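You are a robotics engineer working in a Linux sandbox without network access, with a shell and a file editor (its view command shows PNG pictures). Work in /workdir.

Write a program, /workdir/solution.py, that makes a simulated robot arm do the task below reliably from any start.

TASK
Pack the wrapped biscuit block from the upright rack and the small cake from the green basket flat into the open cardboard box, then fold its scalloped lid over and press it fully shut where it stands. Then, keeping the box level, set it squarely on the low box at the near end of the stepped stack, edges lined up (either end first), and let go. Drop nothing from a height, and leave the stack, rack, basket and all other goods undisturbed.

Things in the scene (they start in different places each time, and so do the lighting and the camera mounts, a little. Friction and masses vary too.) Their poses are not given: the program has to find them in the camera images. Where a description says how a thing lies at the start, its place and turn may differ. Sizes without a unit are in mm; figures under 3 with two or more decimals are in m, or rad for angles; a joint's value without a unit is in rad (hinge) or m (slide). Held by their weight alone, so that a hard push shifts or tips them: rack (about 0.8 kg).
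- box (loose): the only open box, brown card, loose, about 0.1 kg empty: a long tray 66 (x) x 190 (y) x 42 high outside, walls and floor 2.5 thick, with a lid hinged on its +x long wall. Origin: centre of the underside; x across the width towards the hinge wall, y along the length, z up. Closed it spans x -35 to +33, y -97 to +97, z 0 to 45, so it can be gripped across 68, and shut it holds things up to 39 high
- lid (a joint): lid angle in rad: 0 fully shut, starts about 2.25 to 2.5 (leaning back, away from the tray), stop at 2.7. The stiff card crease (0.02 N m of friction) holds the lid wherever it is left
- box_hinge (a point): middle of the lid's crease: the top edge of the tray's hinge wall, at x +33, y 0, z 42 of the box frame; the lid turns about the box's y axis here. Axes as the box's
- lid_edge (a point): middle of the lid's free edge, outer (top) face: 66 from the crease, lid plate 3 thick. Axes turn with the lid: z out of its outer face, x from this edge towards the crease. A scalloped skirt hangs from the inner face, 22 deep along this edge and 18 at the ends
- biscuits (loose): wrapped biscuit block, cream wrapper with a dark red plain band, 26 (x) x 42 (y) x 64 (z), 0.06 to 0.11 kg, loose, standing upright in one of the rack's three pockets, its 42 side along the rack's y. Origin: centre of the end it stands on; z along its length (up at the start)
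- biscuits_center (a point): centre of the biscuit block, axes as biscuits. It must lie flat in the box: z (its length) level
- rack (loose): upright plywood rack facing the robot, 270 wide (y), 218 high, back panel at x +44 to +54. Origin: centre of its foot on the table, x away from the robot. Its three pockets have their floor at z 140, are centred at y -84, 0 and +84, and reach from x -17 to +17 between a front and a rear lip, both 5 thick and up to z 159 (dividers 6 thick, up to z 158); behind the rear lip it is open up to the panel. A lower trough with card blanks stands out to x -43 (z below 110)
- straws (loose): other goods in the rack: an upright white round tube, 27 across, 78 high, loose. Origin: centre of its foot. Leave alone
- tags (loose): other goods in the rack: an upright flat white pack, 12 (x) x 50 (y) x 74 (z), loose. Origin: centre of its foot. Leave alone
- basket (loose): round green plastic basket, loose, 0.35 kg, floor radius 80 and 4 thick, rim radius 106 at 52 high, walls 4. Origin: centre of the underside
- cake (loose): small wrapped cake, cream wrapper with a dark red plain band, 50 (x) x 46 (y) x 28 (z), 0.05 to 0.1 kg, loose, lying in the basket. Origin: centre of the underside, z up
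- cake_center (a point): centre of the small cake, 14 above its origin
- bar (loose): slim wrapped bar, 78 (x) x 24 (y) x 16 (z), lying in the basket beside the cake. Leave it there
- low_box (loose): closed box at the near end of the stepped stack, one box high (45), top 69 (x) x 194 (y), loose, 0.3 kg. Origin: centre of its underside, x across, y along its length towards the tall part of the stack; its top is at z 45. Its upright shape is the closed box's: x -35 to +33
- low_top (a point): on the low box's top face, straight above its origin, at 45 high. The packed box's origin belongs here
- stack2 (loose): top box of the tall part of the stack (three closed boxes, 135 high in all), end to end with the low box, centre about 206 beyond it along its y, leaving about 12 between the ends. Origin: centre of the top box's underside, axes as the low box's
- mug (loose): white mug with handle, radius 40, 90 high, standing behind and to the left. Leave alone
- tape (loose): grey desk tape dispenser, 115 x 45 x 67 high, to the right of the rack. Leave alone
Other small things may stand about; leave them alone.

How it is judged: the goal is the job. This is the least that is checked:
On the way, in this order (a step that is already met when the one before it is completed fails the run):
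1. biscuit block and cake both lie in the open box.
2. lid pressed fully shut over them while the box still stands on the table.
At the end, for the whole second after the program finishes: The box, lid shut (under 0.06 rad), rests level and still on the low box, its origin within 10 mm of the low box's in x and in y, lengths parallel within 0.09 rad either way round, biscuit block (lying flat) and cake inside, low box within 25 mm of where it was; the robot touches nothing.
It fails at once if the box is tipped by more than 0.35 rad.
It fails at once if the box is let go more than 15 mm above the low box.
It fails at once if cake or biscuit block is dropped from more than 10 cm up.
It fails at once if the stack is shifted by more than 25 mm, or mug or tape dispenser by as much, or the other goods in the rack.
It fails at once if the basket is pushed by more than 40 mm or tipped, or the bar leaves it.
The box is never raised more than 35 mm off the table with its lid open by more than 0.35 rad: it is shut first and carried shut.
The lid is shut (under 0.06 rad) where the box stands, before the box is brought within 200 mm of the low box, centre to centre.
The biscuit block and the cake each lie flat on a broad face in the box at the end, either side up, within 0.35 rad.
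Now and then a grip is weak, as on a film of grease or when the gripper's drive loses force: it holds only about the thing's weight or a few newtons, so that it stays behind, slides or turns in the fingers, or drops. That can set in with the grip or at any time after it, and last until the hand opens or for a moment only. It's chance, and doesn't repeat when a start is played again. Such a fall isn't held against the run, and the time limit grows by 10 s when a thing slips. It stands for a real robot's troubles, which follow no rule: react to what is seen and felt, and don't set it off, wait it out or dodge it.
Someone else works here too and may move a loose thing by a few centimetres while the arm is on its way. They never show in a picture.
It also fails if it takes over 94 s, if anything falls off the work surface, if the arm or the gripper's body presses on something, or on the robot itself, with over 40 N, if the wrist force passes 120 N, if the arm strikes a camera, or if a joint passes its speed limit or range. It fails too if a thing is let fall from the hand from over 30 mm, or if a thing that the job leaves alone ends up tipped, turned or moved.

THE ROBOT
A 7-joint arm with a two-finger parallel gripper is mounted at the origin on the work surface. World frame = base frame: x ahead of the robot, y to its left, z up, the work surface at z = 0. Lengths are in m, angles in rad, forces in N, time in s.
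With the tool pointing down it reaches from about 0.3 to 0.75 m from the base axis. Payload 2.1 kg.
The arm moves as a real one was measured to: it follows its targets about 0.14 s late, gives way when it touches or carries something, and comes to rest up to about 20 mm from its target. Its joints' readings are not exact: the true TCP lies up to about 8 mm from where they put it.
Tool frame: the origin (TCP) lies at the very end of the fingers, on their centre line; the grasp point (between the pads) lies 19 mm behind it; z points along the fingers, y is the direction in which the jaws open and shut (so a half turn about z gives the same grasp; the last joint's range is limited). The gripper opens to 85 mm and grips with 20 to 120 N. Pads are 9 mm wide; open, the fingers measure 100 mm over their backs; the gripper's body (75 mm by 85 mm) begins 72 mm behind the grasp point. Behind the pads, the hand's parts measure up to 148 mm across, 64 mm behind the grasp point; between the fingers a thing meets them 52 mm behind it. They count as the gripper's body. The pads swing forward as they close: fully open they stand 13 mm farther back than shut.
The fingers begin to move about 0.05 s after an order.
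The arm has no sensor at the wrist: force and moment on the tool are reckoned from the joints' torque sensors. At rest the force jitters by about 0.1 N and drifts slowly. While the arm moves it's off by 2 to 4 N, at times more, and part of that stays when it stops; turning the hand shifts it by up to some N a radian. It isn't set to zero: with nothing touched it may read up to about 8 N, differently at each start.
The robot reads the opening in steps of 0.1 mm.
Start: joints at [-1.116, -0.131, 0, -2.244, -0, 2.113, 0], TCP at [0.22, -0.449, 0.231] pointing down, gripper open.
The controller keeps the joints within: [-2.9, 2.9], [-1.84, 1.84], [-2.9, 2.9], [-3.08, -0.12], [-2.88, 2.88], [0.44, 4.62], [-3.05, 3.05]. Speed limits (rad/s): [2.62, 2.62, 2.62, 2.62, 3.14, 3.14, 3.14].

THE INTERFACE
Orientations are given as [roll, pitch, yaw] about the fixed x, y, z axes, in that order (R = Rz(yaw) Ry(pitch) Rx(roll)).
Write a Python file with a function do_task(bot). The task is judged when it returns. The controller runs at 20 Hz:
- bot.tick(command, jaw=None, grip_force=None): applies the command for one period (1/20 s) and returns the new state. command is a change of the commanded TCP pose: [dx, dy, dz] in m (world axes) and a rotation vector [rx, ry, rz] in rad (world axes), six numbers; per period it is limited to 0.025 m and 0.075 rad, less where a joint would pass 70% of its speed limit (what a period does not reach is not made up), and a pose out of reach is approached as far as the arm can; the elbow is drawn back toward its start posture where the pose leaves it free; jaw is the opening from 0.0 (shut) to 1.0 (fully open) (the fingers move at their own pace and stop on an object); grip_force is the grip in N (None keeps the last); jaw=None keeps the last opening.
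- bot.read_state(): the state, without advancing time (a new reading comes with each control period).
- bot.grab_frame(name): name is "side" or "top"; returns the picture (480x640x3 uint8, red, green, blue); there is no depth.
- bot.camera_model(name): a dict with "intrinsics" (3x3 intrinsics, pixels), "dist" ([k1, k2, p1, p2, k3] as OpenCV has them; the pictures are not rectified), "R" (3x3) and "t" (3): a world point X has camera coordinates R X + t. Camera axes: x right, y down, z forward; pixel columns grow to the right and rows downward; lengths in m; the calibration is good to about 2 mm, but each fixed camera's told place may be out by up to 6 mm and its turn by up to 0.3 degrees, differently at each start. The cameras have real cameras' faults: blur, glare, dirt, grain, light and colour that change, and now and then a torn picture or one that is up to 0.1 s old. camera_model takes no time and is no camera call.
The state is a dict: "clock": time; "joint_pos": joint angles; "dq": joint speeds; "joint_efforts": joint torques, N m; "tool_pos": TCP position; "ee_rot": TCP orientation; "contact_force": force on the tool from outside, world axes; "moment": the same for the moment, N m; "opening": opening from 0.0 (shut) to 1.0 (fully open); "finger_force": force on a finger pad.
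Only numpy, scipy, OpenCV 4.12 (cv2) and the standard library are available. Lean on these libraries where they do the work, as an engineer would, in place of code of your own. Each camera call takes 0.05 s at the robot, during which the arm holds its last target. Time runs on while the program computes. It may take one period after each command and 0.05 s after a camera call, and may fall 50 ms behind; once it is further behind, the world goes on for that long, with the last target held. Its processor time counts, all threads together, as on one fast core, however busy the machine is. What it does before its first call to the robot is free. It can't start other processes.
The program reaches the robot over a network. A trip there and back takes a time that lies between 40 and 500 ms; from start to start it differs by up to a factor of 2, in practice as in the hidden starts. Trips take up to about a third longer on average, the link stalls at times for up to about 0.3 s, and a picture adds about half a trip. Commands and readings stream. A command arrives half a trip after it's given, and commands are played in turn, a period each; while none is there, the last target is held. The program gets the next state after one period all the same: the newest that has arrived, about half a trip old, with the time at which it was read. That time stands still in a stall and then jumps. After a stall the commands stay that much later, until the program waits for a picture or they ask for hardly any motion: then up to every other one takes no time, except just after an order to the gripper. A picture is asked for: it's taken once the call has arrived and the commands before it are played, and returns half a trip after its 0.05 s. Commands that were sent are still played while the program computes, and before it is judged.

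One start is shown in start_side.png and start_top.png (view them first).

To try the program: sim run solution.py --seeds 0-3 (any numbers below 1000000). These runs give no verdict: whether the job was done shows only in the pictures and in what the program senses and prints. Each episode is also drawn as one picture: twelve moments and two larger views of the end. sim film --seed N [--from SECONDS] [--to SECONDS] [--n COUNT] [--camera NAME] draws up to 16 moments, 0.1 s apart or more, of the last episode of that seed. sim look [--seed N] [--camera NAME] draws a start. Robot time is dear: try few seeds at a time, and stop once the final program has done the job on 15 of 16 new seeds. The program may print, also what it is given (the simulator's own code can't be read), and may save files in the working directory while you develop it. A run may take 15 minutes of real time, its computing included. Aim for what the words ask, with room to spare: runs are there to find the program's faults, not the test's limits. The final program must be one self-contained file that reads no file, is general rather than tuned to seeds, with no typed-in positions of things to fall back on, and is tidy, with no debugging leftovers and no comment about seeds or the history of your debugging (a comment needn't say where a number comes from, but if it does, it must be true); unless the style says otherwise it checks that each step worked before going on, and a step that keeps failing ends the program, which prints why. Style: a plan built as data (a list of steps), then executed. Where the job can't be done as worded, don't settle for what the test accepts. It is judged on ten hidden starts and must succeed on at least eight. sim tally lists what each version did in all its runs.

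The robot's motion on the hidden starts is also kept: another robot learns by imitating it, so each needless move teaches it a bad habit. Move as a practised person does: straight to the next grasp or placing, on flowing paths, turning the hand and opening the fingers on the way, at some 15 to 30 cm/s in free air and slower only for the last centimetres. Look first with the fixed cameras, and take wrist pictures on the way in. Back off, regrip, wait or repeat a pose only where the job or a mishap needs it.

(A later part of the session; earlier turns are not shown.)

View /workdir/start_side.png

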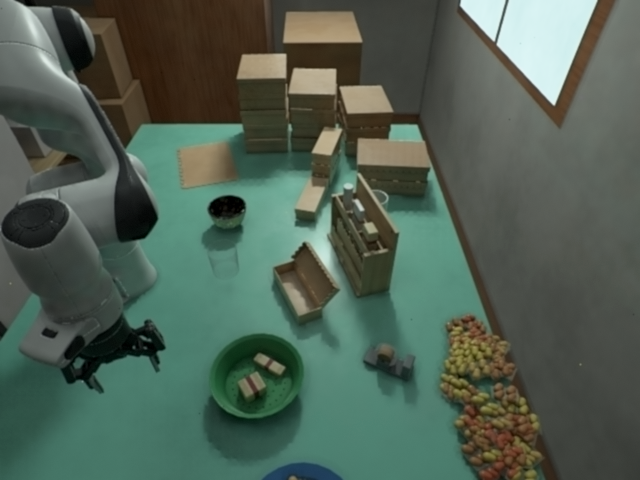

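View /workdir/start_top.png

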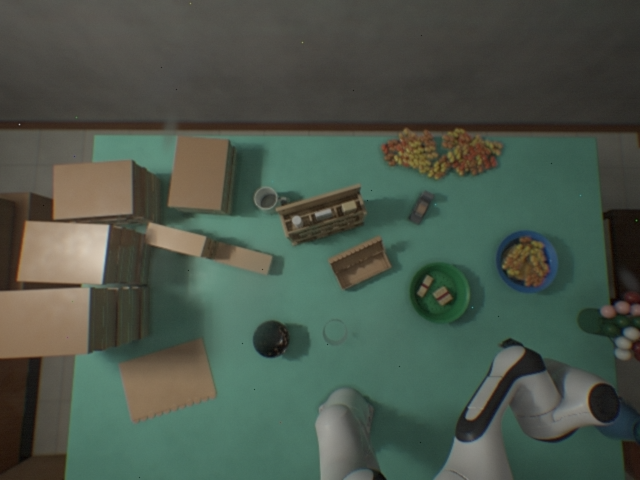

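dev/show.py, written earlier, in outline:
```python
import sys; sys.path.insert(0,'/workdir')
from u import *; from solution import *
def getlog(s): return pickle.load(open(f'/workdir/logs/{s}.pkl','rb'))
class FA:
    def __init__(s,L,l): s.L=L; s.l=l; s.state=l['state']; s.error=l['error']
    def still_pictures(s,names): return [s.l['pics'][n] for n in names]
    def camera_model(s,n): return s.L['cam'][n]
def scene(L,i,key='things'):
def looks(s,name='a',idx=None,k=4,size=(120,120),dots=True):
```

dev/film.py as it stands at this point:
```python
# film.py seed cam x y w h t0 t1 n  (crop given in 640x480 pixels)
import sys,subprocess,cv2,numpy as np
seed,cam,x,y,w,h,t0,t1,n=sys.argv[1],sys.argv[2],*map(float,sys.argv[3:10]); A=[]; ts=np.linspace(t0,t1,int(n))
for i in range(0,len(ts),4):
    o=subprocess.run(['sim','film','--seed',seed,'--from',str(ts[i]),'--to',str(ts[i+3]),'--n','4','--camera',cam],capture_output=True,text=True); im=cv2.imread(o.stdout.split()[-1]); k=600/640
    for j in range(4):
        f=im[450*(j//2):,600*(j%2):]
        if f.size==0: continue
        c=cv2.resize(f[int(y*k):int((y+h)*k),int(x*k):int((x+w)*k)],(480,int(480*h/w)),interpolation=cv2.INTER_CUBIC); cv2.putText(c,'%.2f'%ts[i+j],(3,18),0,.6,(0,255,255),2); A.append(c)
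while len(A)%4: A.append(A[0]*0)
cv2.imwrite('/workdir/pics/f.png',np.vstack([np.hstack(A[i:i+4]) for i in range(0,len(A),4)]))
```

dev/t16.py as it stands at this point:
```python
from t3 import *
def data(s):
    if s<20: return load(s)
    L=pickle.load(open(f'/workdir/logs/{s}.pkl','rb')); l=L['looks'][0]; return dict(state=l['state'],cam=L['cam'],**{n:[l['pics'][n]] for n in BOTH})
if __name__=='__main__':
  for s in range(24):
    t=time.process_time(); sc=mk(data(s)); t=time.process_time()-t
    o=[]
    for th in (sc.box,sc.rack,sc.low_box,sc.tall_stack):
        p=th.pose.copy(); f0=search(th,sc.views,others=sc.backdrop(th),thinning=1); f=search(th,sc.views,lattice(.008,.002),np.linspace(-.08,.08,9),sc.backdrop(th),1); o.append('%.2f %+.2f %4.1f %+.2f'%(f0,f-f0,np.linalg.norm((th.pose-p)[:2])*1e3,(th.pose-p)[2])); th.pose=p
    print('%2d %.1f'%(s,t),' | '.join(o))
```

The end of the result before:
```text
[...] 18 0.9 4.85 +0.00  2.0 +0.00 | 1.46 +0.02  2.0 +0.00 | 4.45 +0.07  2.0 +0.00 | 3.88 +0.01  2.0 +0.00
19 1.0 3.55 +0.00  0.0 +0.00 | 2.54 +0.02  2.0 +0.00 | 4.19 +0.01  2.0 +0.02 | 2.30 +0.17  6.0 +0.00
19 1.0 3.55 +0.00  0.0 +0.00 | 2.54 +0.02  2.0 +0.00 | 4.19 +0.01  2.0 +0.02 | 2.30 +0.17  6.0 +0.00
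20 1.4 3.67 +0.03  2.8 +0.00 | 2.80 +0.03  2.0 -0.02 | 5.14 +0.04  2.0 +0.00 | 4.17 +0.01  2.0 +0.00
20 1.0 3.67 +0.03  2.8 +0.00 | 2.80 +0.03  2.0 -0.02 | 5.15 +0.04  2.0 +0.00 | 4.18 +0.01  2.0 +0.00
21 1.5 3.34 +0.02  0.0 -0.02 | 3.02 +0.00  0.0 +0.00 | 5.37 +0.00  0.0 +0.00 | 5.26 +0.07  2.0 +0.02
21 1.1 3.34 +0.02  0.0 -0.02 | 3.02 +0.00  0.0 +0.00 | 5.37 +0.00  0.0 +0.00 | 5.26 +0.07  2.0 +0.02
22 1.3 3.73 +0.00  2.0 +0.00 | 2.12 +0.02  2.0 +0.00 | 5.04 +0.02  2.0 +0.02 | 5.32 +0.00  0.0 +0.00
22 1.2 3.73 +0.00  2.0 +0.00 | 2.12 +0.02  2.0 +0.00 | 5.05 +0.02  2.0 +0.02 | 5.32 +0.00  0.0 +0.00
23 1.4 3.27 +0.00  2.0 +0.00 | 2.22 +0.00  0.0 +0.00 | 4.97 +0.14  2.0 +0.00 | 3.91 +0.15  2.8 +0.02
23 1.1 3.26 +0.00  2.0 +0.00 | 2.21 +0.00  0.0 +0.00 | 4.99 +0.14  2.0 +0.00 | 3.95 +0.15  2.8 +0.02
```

```bash
cd /workdir/dev && export OMP_NUM_THREADS=1 OPENBLAS_NUM_THREADS=1 && cat > t17.py <<'E'
from show import *
import glob
def g(p): 
    a=np.log(p.astype(np.float32).mean(2)+8); a=cv2.GaussianBlur(a,(0,0),1); return cv2.Sobel(a,-1,1,0)
sets=[]
for s in range(20):
    d=load(s)
    for n in BOTH: sets.append((f'd{s}{n}',list(d[n])))
for f in glob.glob('/workdir/logs/[0-9]*.pkl'):
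    L=pickle.load(open(f,'rb'))
    for n in BOTH: sets.append((f[14:-4]+n,[l['pics'][n] for l in L['looks'] if n in l['pics']]))
N=0
for name,P in sets:
    G=[g(p) for p in P]; N+=len(P)
    if len(P)<2: continue
    for i in range(len(G)):
        ref=G[i-1] if len(G)<3 else np.median([x for j,x in enumerate(G) if j!=i],0)
        c=np.array([(np.roll(G[i],-k,1)*ref)[:,30:-30].reshape(30,-1).sum(1) for k in range(-25,26)]); sh=c.argmax(0)-25
        if (sh!=0).sum()>1: print(name,i,len(P),sh)
print(N)
E
python3 t17.py
```

```text
d8top 0 2 [ 0  1  0 -1  1  0 -2  0  0  0  0  0  0  0  0  0  0  0  0  0  0  0  0  0  0  0  0  0  0  0]
d8top 1 2 [ 0 -1  0  1 -1  0  2  0  0  0  0  0  0  0  0  0  0  0  0  0  0  0  0  0  0  0  0  0  0  0]
d13top 0 2 [ 1  0  0  0  1 -1  0  0  0  0  0  0  0  0  0  0  0  0  0  0  0  0  0  0  0  0  0  0  0  0]
d13top 1 2 [-1  0  0  0 -1  1  0  0  0  0  0  0  0  0  0  0  0  0  0  0  0  0  0  0  0  0  0  0  0  0]
2top 0 11 [ 0  0  0  0  0  0  0  0  0  0  0  0  0  0  0  0  0  0  0  0  0  0  0  0 -1 -1 15  0  0  0]
2top 1 11 [ 0  0  0  0  0  0  0  0  0  0  0  0  0  0  0  0  0  0  0  0  0  0  0  0 -1 -1  0  0  0  0]
2top 2 11 [ 0  0  0  0  0  0  0  0  0  0  0  0  0  0  0  0  0  0  0  0  0  0  0  0 -1 -1  0  0  0  0]
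2top 3 11 [ 0  0  0  0  0  0  0  0  0  0  0  0  0  0  0  0  0  0  0  0  0  0  0  0 -1 -1  0  0  0  0]
2top 4 11 [ 0  0  0  0  0  0  0  0  0  0  0  0  0  0  0  0  0  0  0  0  0  0  0  0 -1 -1  0  0  0  0]
2top 5 11 [ 0  0  0  0  0  0  0  0  0  0  0  0  0  0  0  0  0  0  0  0  0  0  0  0 -1 -1  0  0  0  0]
2top 6 11 [ 0  0  0  0  0  0  0  0  0  0  0  0  0  0  0  0  0  0  0  0  0  0  0  0 -1 -1  0  0  0  0]
2top 7 11 [ 0  0  0  0  0  0  0  0  0  0  0  0  0  0  0  0  0  0  0  0  0  0  0  0 -1 -1 -1  0  0  0]
2top 8 11 [ 0  0  0  0  0  0  0  0  0  0  0  0  0  0  0  0  0  0  0  0  0  0  0  0 -1 -1  0  0  0  0]
2top 9 11 [ 0  0  0  0  0  0  0  0  0  0  0  0  0  0  0  0  0  0  0  0  0  0  0  0 -1 -1  0  0  0  0]
2top 10 11 [ 0  0  0  0  0  0  0  0  0  0  0  0  0  0  0  0  0  0  0  0  0  0  0  0 -1 -1  0  0  0  0]
2side 5 14 [ 0  0  0  0  0  0  0  0  0  0  0  0  0  0  0  0  0  0  1  0 -1  0  0  0  0  0  0  0  0  0]
20top 0 4 [ 0  0  0  0  0  0  0  0  0  0  0  0  0  0  0  0  0  0  0  0  0  1  0  0  0  0  0 -1  0  0]
20top 1 4 [ 0  0  0  0  0  0  0  0  0  0  0  0  0  0  0  0  0  0  0  0  0  1  0  0  0  0  0 -1  0  0]
20top 2 4 [ 0  0  0  0  0  0  0  0  0  0  0  0  0  0  0  0  0  0  0  0  0 -1  0  0  0  0 -1 -1  0  0]
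20top 3 4 [ 0  0  0  0  0  0  0  0  0  0  0  0  0  0  0  0  0  0  0  0  0  0  0  0  0  0 -1 -1  0  0]
20side 8 9 [ 0  0  0  0  0  1  1  0  0  0 -1  0  0  0  0  0  0  0  0  0  0  0  0  0  0  0  0  0  0  0]
23side 3 9 [ 0  0  0  0  0  0  0  0  0  1 -1  0  0  0  0  0  0  0  0  0  0  0  0  0  0  0  0  0  0  0]
21top 0 4 [ 0  0  0  0  0  0  0  0  0  0  0  0  0  0  0  0  0  0  0  0  0  0  0 -1 -1 -1 -1  0  0  0]
21top 1 4 [ 0  0  0  0  0  0  0  0  0  0  0  0  0  0  0  0  0  0  0  0  0  0  0 -1 -1 -1  0 22  0  0]
21top 2 4 [ 0  0  0  0  0  0  0  0  0  0  0  0  0  0  0  0  0  0  0  0  0  0  0 -1 -1 -1  0  1  0  0]
21top 3 4 [ 0  0  0  0  0  0  0  0  0  0  0  0  0  0  0  0  0  0  0  0  0  0  0 -1 -1 -2 -5 -5  0  0]
21side 3 9 [  0   0   0   0   0   0   0   0   0 -21   0   1   0   0   0   0   0   0   0   0   0   0   0   0   0   0   0   0   0   0]
8top 0 4 [ 0  0  0  0  0  0 -1  0  0  0  0  0  0  0  0  0  0  0  0  0  0  0  0 -1 -1  0  0  0  0  0]
8top 1 4 [ 0 -1  0 -2  0  0  1  0  0  0  0  0  0  0  0  0  0  0  0  0  0  0  0 -1  0  0  0  0  0  0]
8top 2 4 [ 0  1  0  1  0  0  0  0  0  0  0  0  0  0  0  0  0  0  0  0  0  0  0 -1 13  0  0  0  0  0]
8top 3 4 [ 0 -1  0  0  1  0 -1  0  0  0  0  0  0  0  0  0  0  0  0  0  0  0  0 -1 -1  0  0  0  0  0]
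291
```

```bash
cd /workdir/dev && export OMP_NUM_THREADS=1 OPENBLAS_NUM_THREADS=1 && cat > t18.py <<'E'
from show import *
def pose(x): return shifted(frame(x[0]['tool_pos'],Rotation.from_euler('xyz',x[0]['ee_rot']).as_matrix()),x[3])
for s in sys.argv[1:]:
    L=getlog(s); ev=L['events']; t0=float([e for e in ev if '== shut lid' in e][0].split()[0])
    i=max(k for k,l in enumerate(L['looks']) if l['state']['clock']<t0+.06); sc=scene(L,i); b=sc.box
    edge=apply(b.lid,(-.068,0,.003)); o=[]; cl=[]
    solids=[sc.rack.solid(),Solid(RACK_TROUGH+sc.rack_goods(15,27),sc.rack.frame)]
    for x in L['ticks']:
        if t0<x[0]['clock']<t0+1.5:
            T=pose(x); tips=b.local(apply(T,[(0,k*.0425,-tip_setback(.085)) for k in(1,-1)])); tip=tips[tips[:,0].argmax()]
            o.append((tip-edge)[[0,2]]*1e3); cl.append(min(q.clearance(apply(T,hand_points(.085))) for q in solids))
    o=np.array(o); j=np.argmax(o[:,1]<0)
    print(s,'gap at edge',o[j-1:j+2,0].round(1),'deepest',o[:,1].min().round(1),'rack %.1f'%(min(cl)*1e3),'tilt %.2f along %.0f'%(np.arccos(-T[2,2]),tip[1]*1e3))
E
python3 t18.py 8 10 11 12 20 21 22 23
```

```text
8 gap at edge [ 8.   9.3 10.2] deepest -20.4 rack 1.2 tilt 0.24 along 76
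10 gap at edge [4.9 5.1 5.3] deepest -21.1 rack 22.8 tilt 0.01 along 0
11 gap at edge [4.9 5.  5.2] deepest -20.9 rack 28.1 tilt 0.00 along 2
12 gap at edge [5.6 6.6 7.4] deepest -20.2 rack 7.5 tilt 0.12 along 0
20 gap at edge [7.4 7.  6.6] deepest -21.8 rack 40.0 tilt 0.00 along 3
21 gap at edge [5.  5.1 5.2] deepest -22.0 rack 40.0 tilt 0.00 along -0
22 gap at edge [5.3 5.5 5.7] deepest -19.9 rack 11.4 tilt 0.00 along -2
23 gap at edge [8.1 8.1 8.1] deepest -21.0 rack -1.7 tilt 0.12 along -75
```

```bash
cd /workdir/dev && export OMP_NUM_THREADS=1 OPENBLAS_NUM_THREADS=1 && sim tally | tail -4; python3 film.py 23 side 270 150 160 160 18.0 20.1 8; python3 -c "
from show import *
ticks(23,t0=17,t1=22)
L=getlog(23); sc=scene(L,5); print(sc.box.pose,sc.rack.pose,sc.pocket, sc.rack.local(apply(sc.box.frame@sc.box.lid,[(-.068,y,.003) for y in (-.097,0,.097)])))"
```

View /workdir/pics/f.png

View /workdir/pics/b.png

```text
version 11, dev/run.py: 1 runs, on seeds 11; peak wrist force 37 N, highest fall 36 mm, largest shift of a thing to be left alone 0 mm
version 12, dev/run.py: 4 runs, on seeds 20-23; peak wrist force 16 N, highest fall 0 mm, largest shift of a thing to be left alone 0 mm
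version 13, dev/run.py: 1 runs, on seeds 12; peak wrist force 23 N, highest fall 14 mm, largest shift of a thing to be left alone 0 mm
The program as it stands hasn't run.
[ 0.56  -0.056 -0.096  2.402] [ 0.691  0.005 -0.002] 0.084 [[-0.055 -0.167  0.086]
 [-0.046 -0.07   0.086]
 [-0.037  0.026  0.086]]
```

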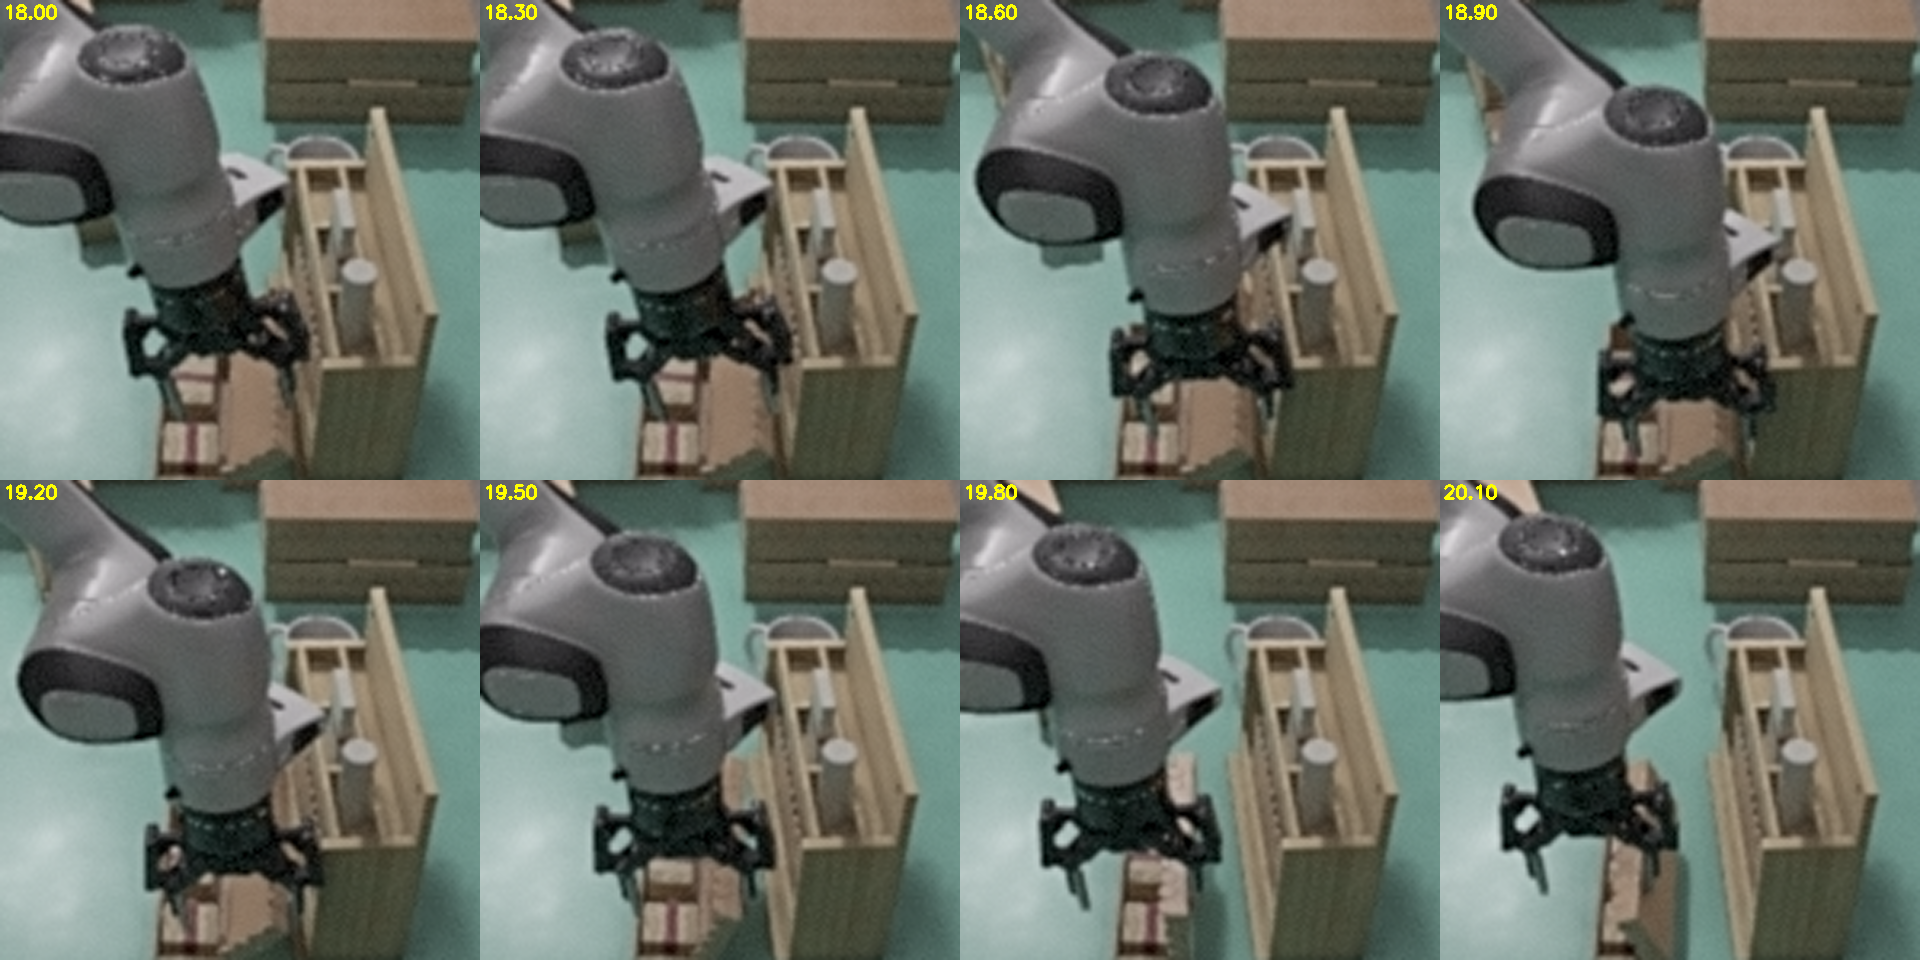

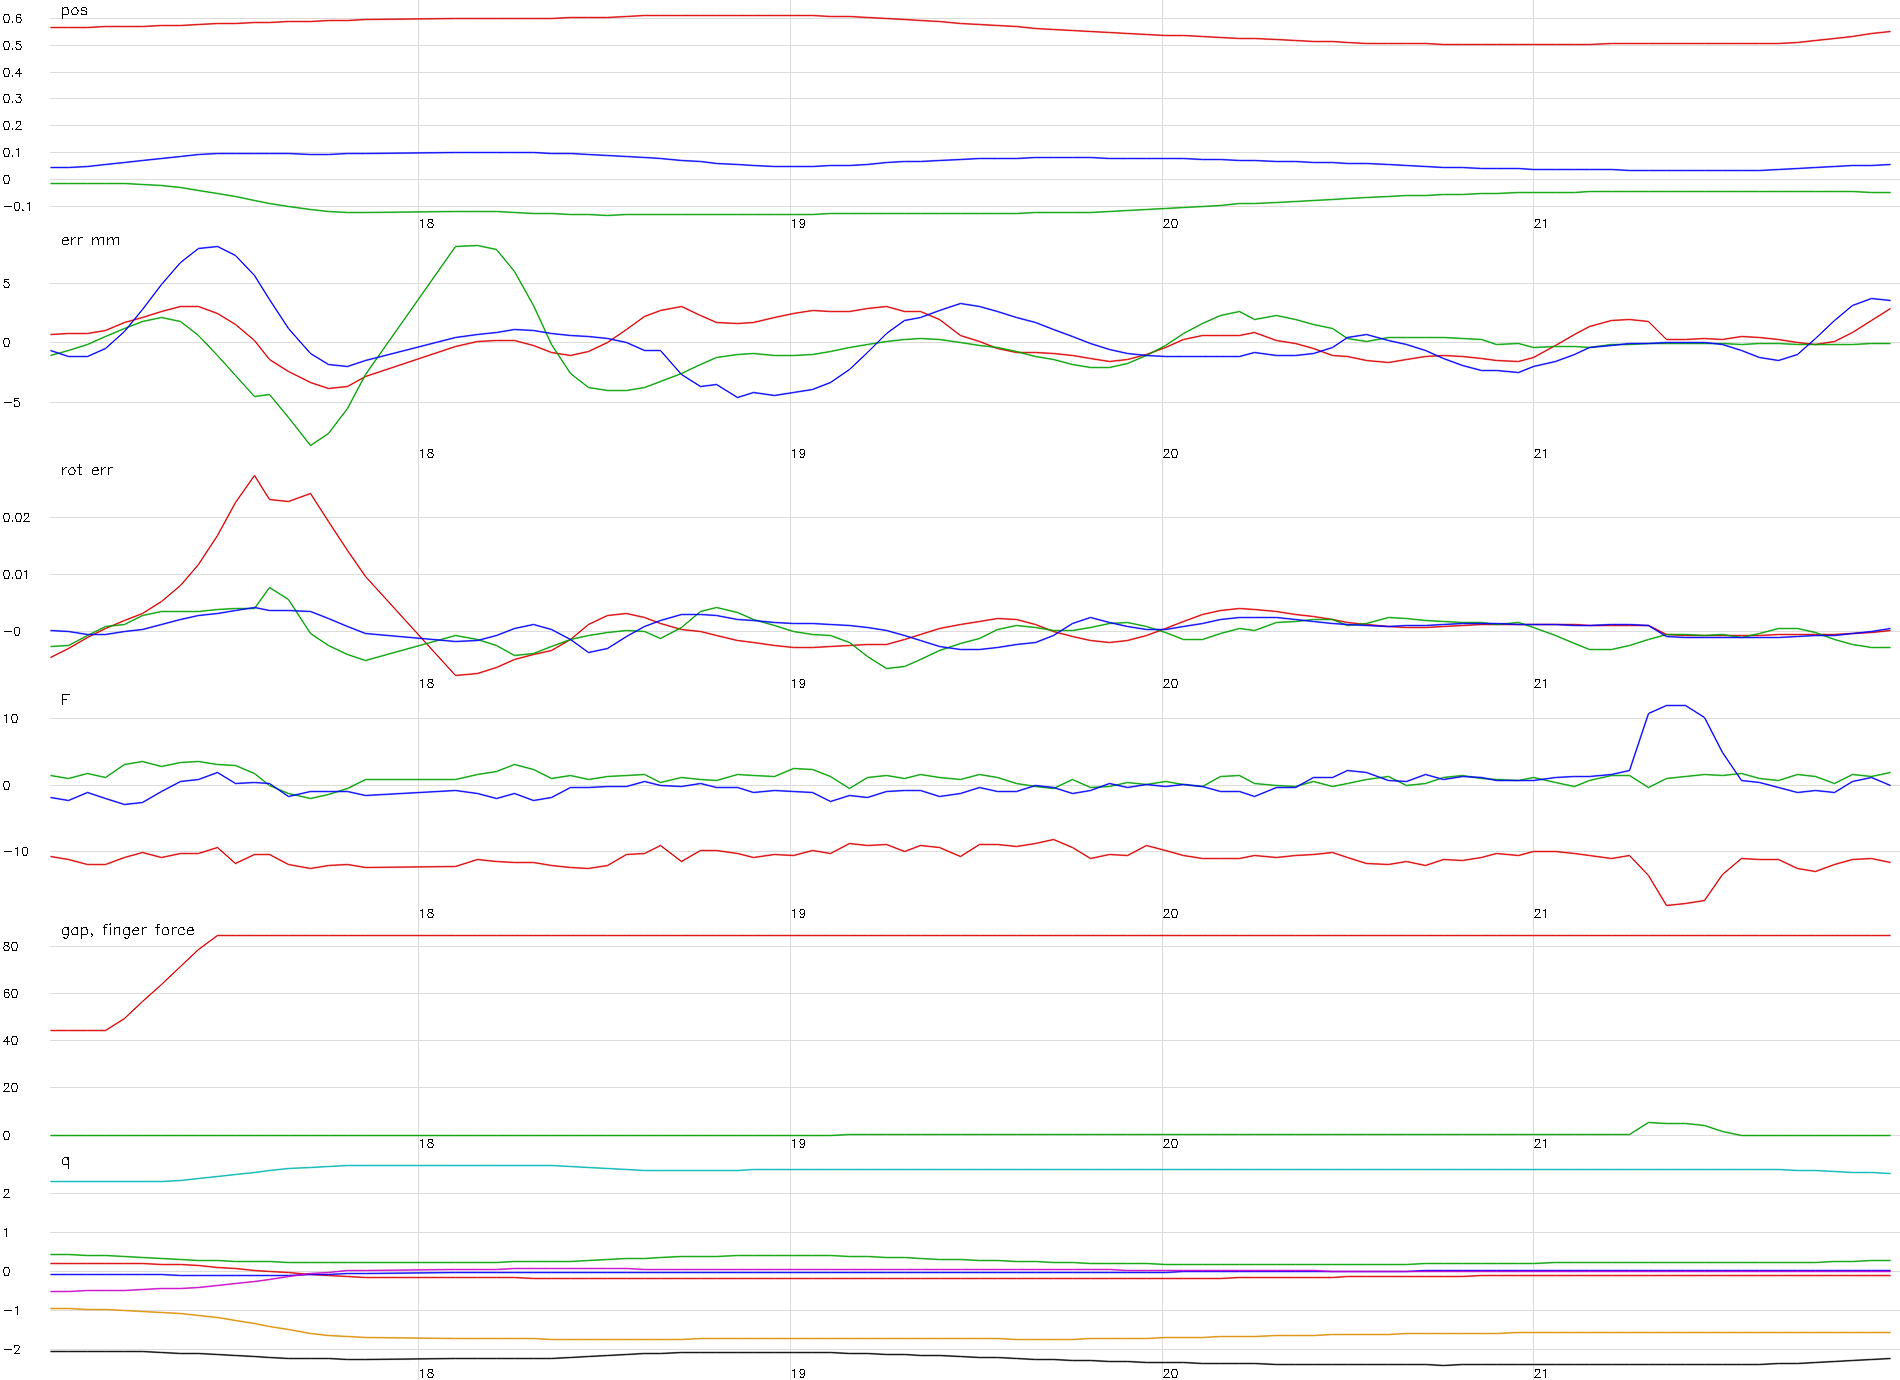

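```bash
cd /workdir/dev && export OMP_NUM_THREADS=1 OPENBLAS_NUM_THREADS=1 && cat > t19.py <<'E'
from t16 import *
import os,copy
if not os.path.exists('sc.pkl'):
    S=[]
    for s in range(24):
        sc=mk(data(s)); sc.views=[]; sc.arm=None; S.append(sc)
    pickle.dump(S,open('sc.pkl','wb'))
S=pickle.load(open('sc.pkl','rb'))
def room(sc):
    j=Job.__new__(Job); j.scene=sc; h=j.lid_hook(); h=h[1] if len(h)==2 and isinstance(h[1],tuple) else h
    solids=sc.obstacles(sc.box,sc.cake,sc.biscuits)
    return clearances(hand_points(FULL_GAP),[j.behind_lid(h,sc.box.pose[3],r,HOOK_GAP) for r in (HOOK_REACH,0)],solids).min()*1e3,h
if __name__=='__main__':
  allr=[]
  for s,sc in enumerate(S):
    r,h=room(sc); p=sc.box.pose.copy(); o=[]
    e=sc.rack.local(apply(sc.box.frame@sc.box.lid,[(-.068,y,.003) for y in (-.097,.097)]))[:,:2]
    for a in np.arange(8)*np.pi/4:
        sc.box.pose=p+[.025*np.cos(a),.025*np.sin(a),0,0]
        if min(q.clearance(sc.box.solid().surface_points(.01)) for q in sc.obstacles(sc.box,sc.cake,sc.biscuits))>0.001: o.append(room(sc)[0])
    sc.box.pose=p; allr+=o
    print(s,'%.1f'%r,np.round(h,3),(e*1e3).round().ravel(),np.round(o))
  allr=np.array(allr); print(len(allr),[(allr<k).mean() for k in (-3,0,3)])
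E
python3 t19.py
```

```text
0 31.2 [0. 0.] [-123. -222.  -77.  -34.] [12. 15. 31. 40. 40. 40. 37. 19.]
1 15.8 [0. 0.] [ -57.   42. -113.  227.] [15. 28. 38. 40. 34. 18. 11.]
2 39.1 [0. 0.] [-108. -268.  -51.  -82.] [16. 18. 37. 40. 40. 40.]
3 20.1 [0. 0.] [ -56. -264.  -98.  -75.] [13. 20. 11. 30. 40. 40. 40. 31.]
4 7.3 [-0.025  0.24 ] [ -66. -120.  -50.   74.] [ 6.  9. 20. 16.  9. -2.]
5 33.9 [0. 0.] [-111.  -64.  -82.  128.] [12. 17. 33. 40. 40. 40. 35. 18.]
6 40.0 [0. 0.] [-149. -150.  -98.   37.] [32. 38. 40. 40. 40. 40. 40. 31.]
7 13.0 [0. 0.] [-105. -228.  -58.  -39.] [21. 29. 14. 30. 36. 35. 26. 14.]
8 7.4 [0.075 0.24 ] [-29. -72. -65. 119.] [8. 9. 8. 7.]
9 40.0 [0. 0.] [ -74. -320.  -62. -126.] [30. 28. 34. 40. 40. 40. 40. 40.]
10 22.2 [0. 0.] [-117. -201.  -56.  -17.] [11. 20. 31. 36. 33. 20. 19.]
11 24.9 [0. 0.] [-98. -41. -75. 151.] [ 7.  8. 23. 37. 40. 39. 27. 12.]
12 7.8 [0.   0.12] [-83.  24. -59. 216.] [11. 22. 28. 26. 10.  8.]
13 30.0 [0. 0.] [-119. -151.  -67.   35.] [ 9. 12. 25. 40. 40. 40. 32. 17.]
14 21.2 [0. 0.] [-114. -229.  -66.  -41.] [20. 11. 25. 33. 38. 36. 30. 14.]
15 40.0 [0. 0.] [-137. -203. -102.  -12.] [27. 32. 40. 40. 40. 40. 40. 29.]
16 15.0 [0. 0.] [-112. -234.  -54.  -49.] [12. 17. 27. 33. 34. 29. 21.]
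17 40.0 [0. 0.] [-121. -134. -141.   59.] [40. 40. 40. 40. 40. 40. 40. 40.]
18 21.6 [0. 0.] [ -95. -192.  -80.    1.] [26.  9. 20. 33. 40. 39. 22. 10.]
19 40.0 [0. 0.] [-137.  -41. -122.  152.] [38. 40. 40. 40. 40. 40. 40. 40.]
20 40.0 [0. 0.] [-162. -217.  -71.  -46.] [23. 30. 39. 40. 40. 40. 40. 35.]
21 40.0 [0. 0.] [-148.  -18. -133.  175.] [40. 40. 40. 40. 40. 40. 40. 40.]
22 10.2 [0. 0.] [ -64. -220.  -93.  -28.] [16.  9. 19. 32. 35. 27. 11. 10.]
23 10.7 [0.   0.12] [ -77. -184.  -56.    9.] [ 0. 11. 21. 28. 20. 12.  9.]
178 [np.float64(0.0), np.float64(0.0056179775280898875), np.float64(0.011235955056179775)]
```

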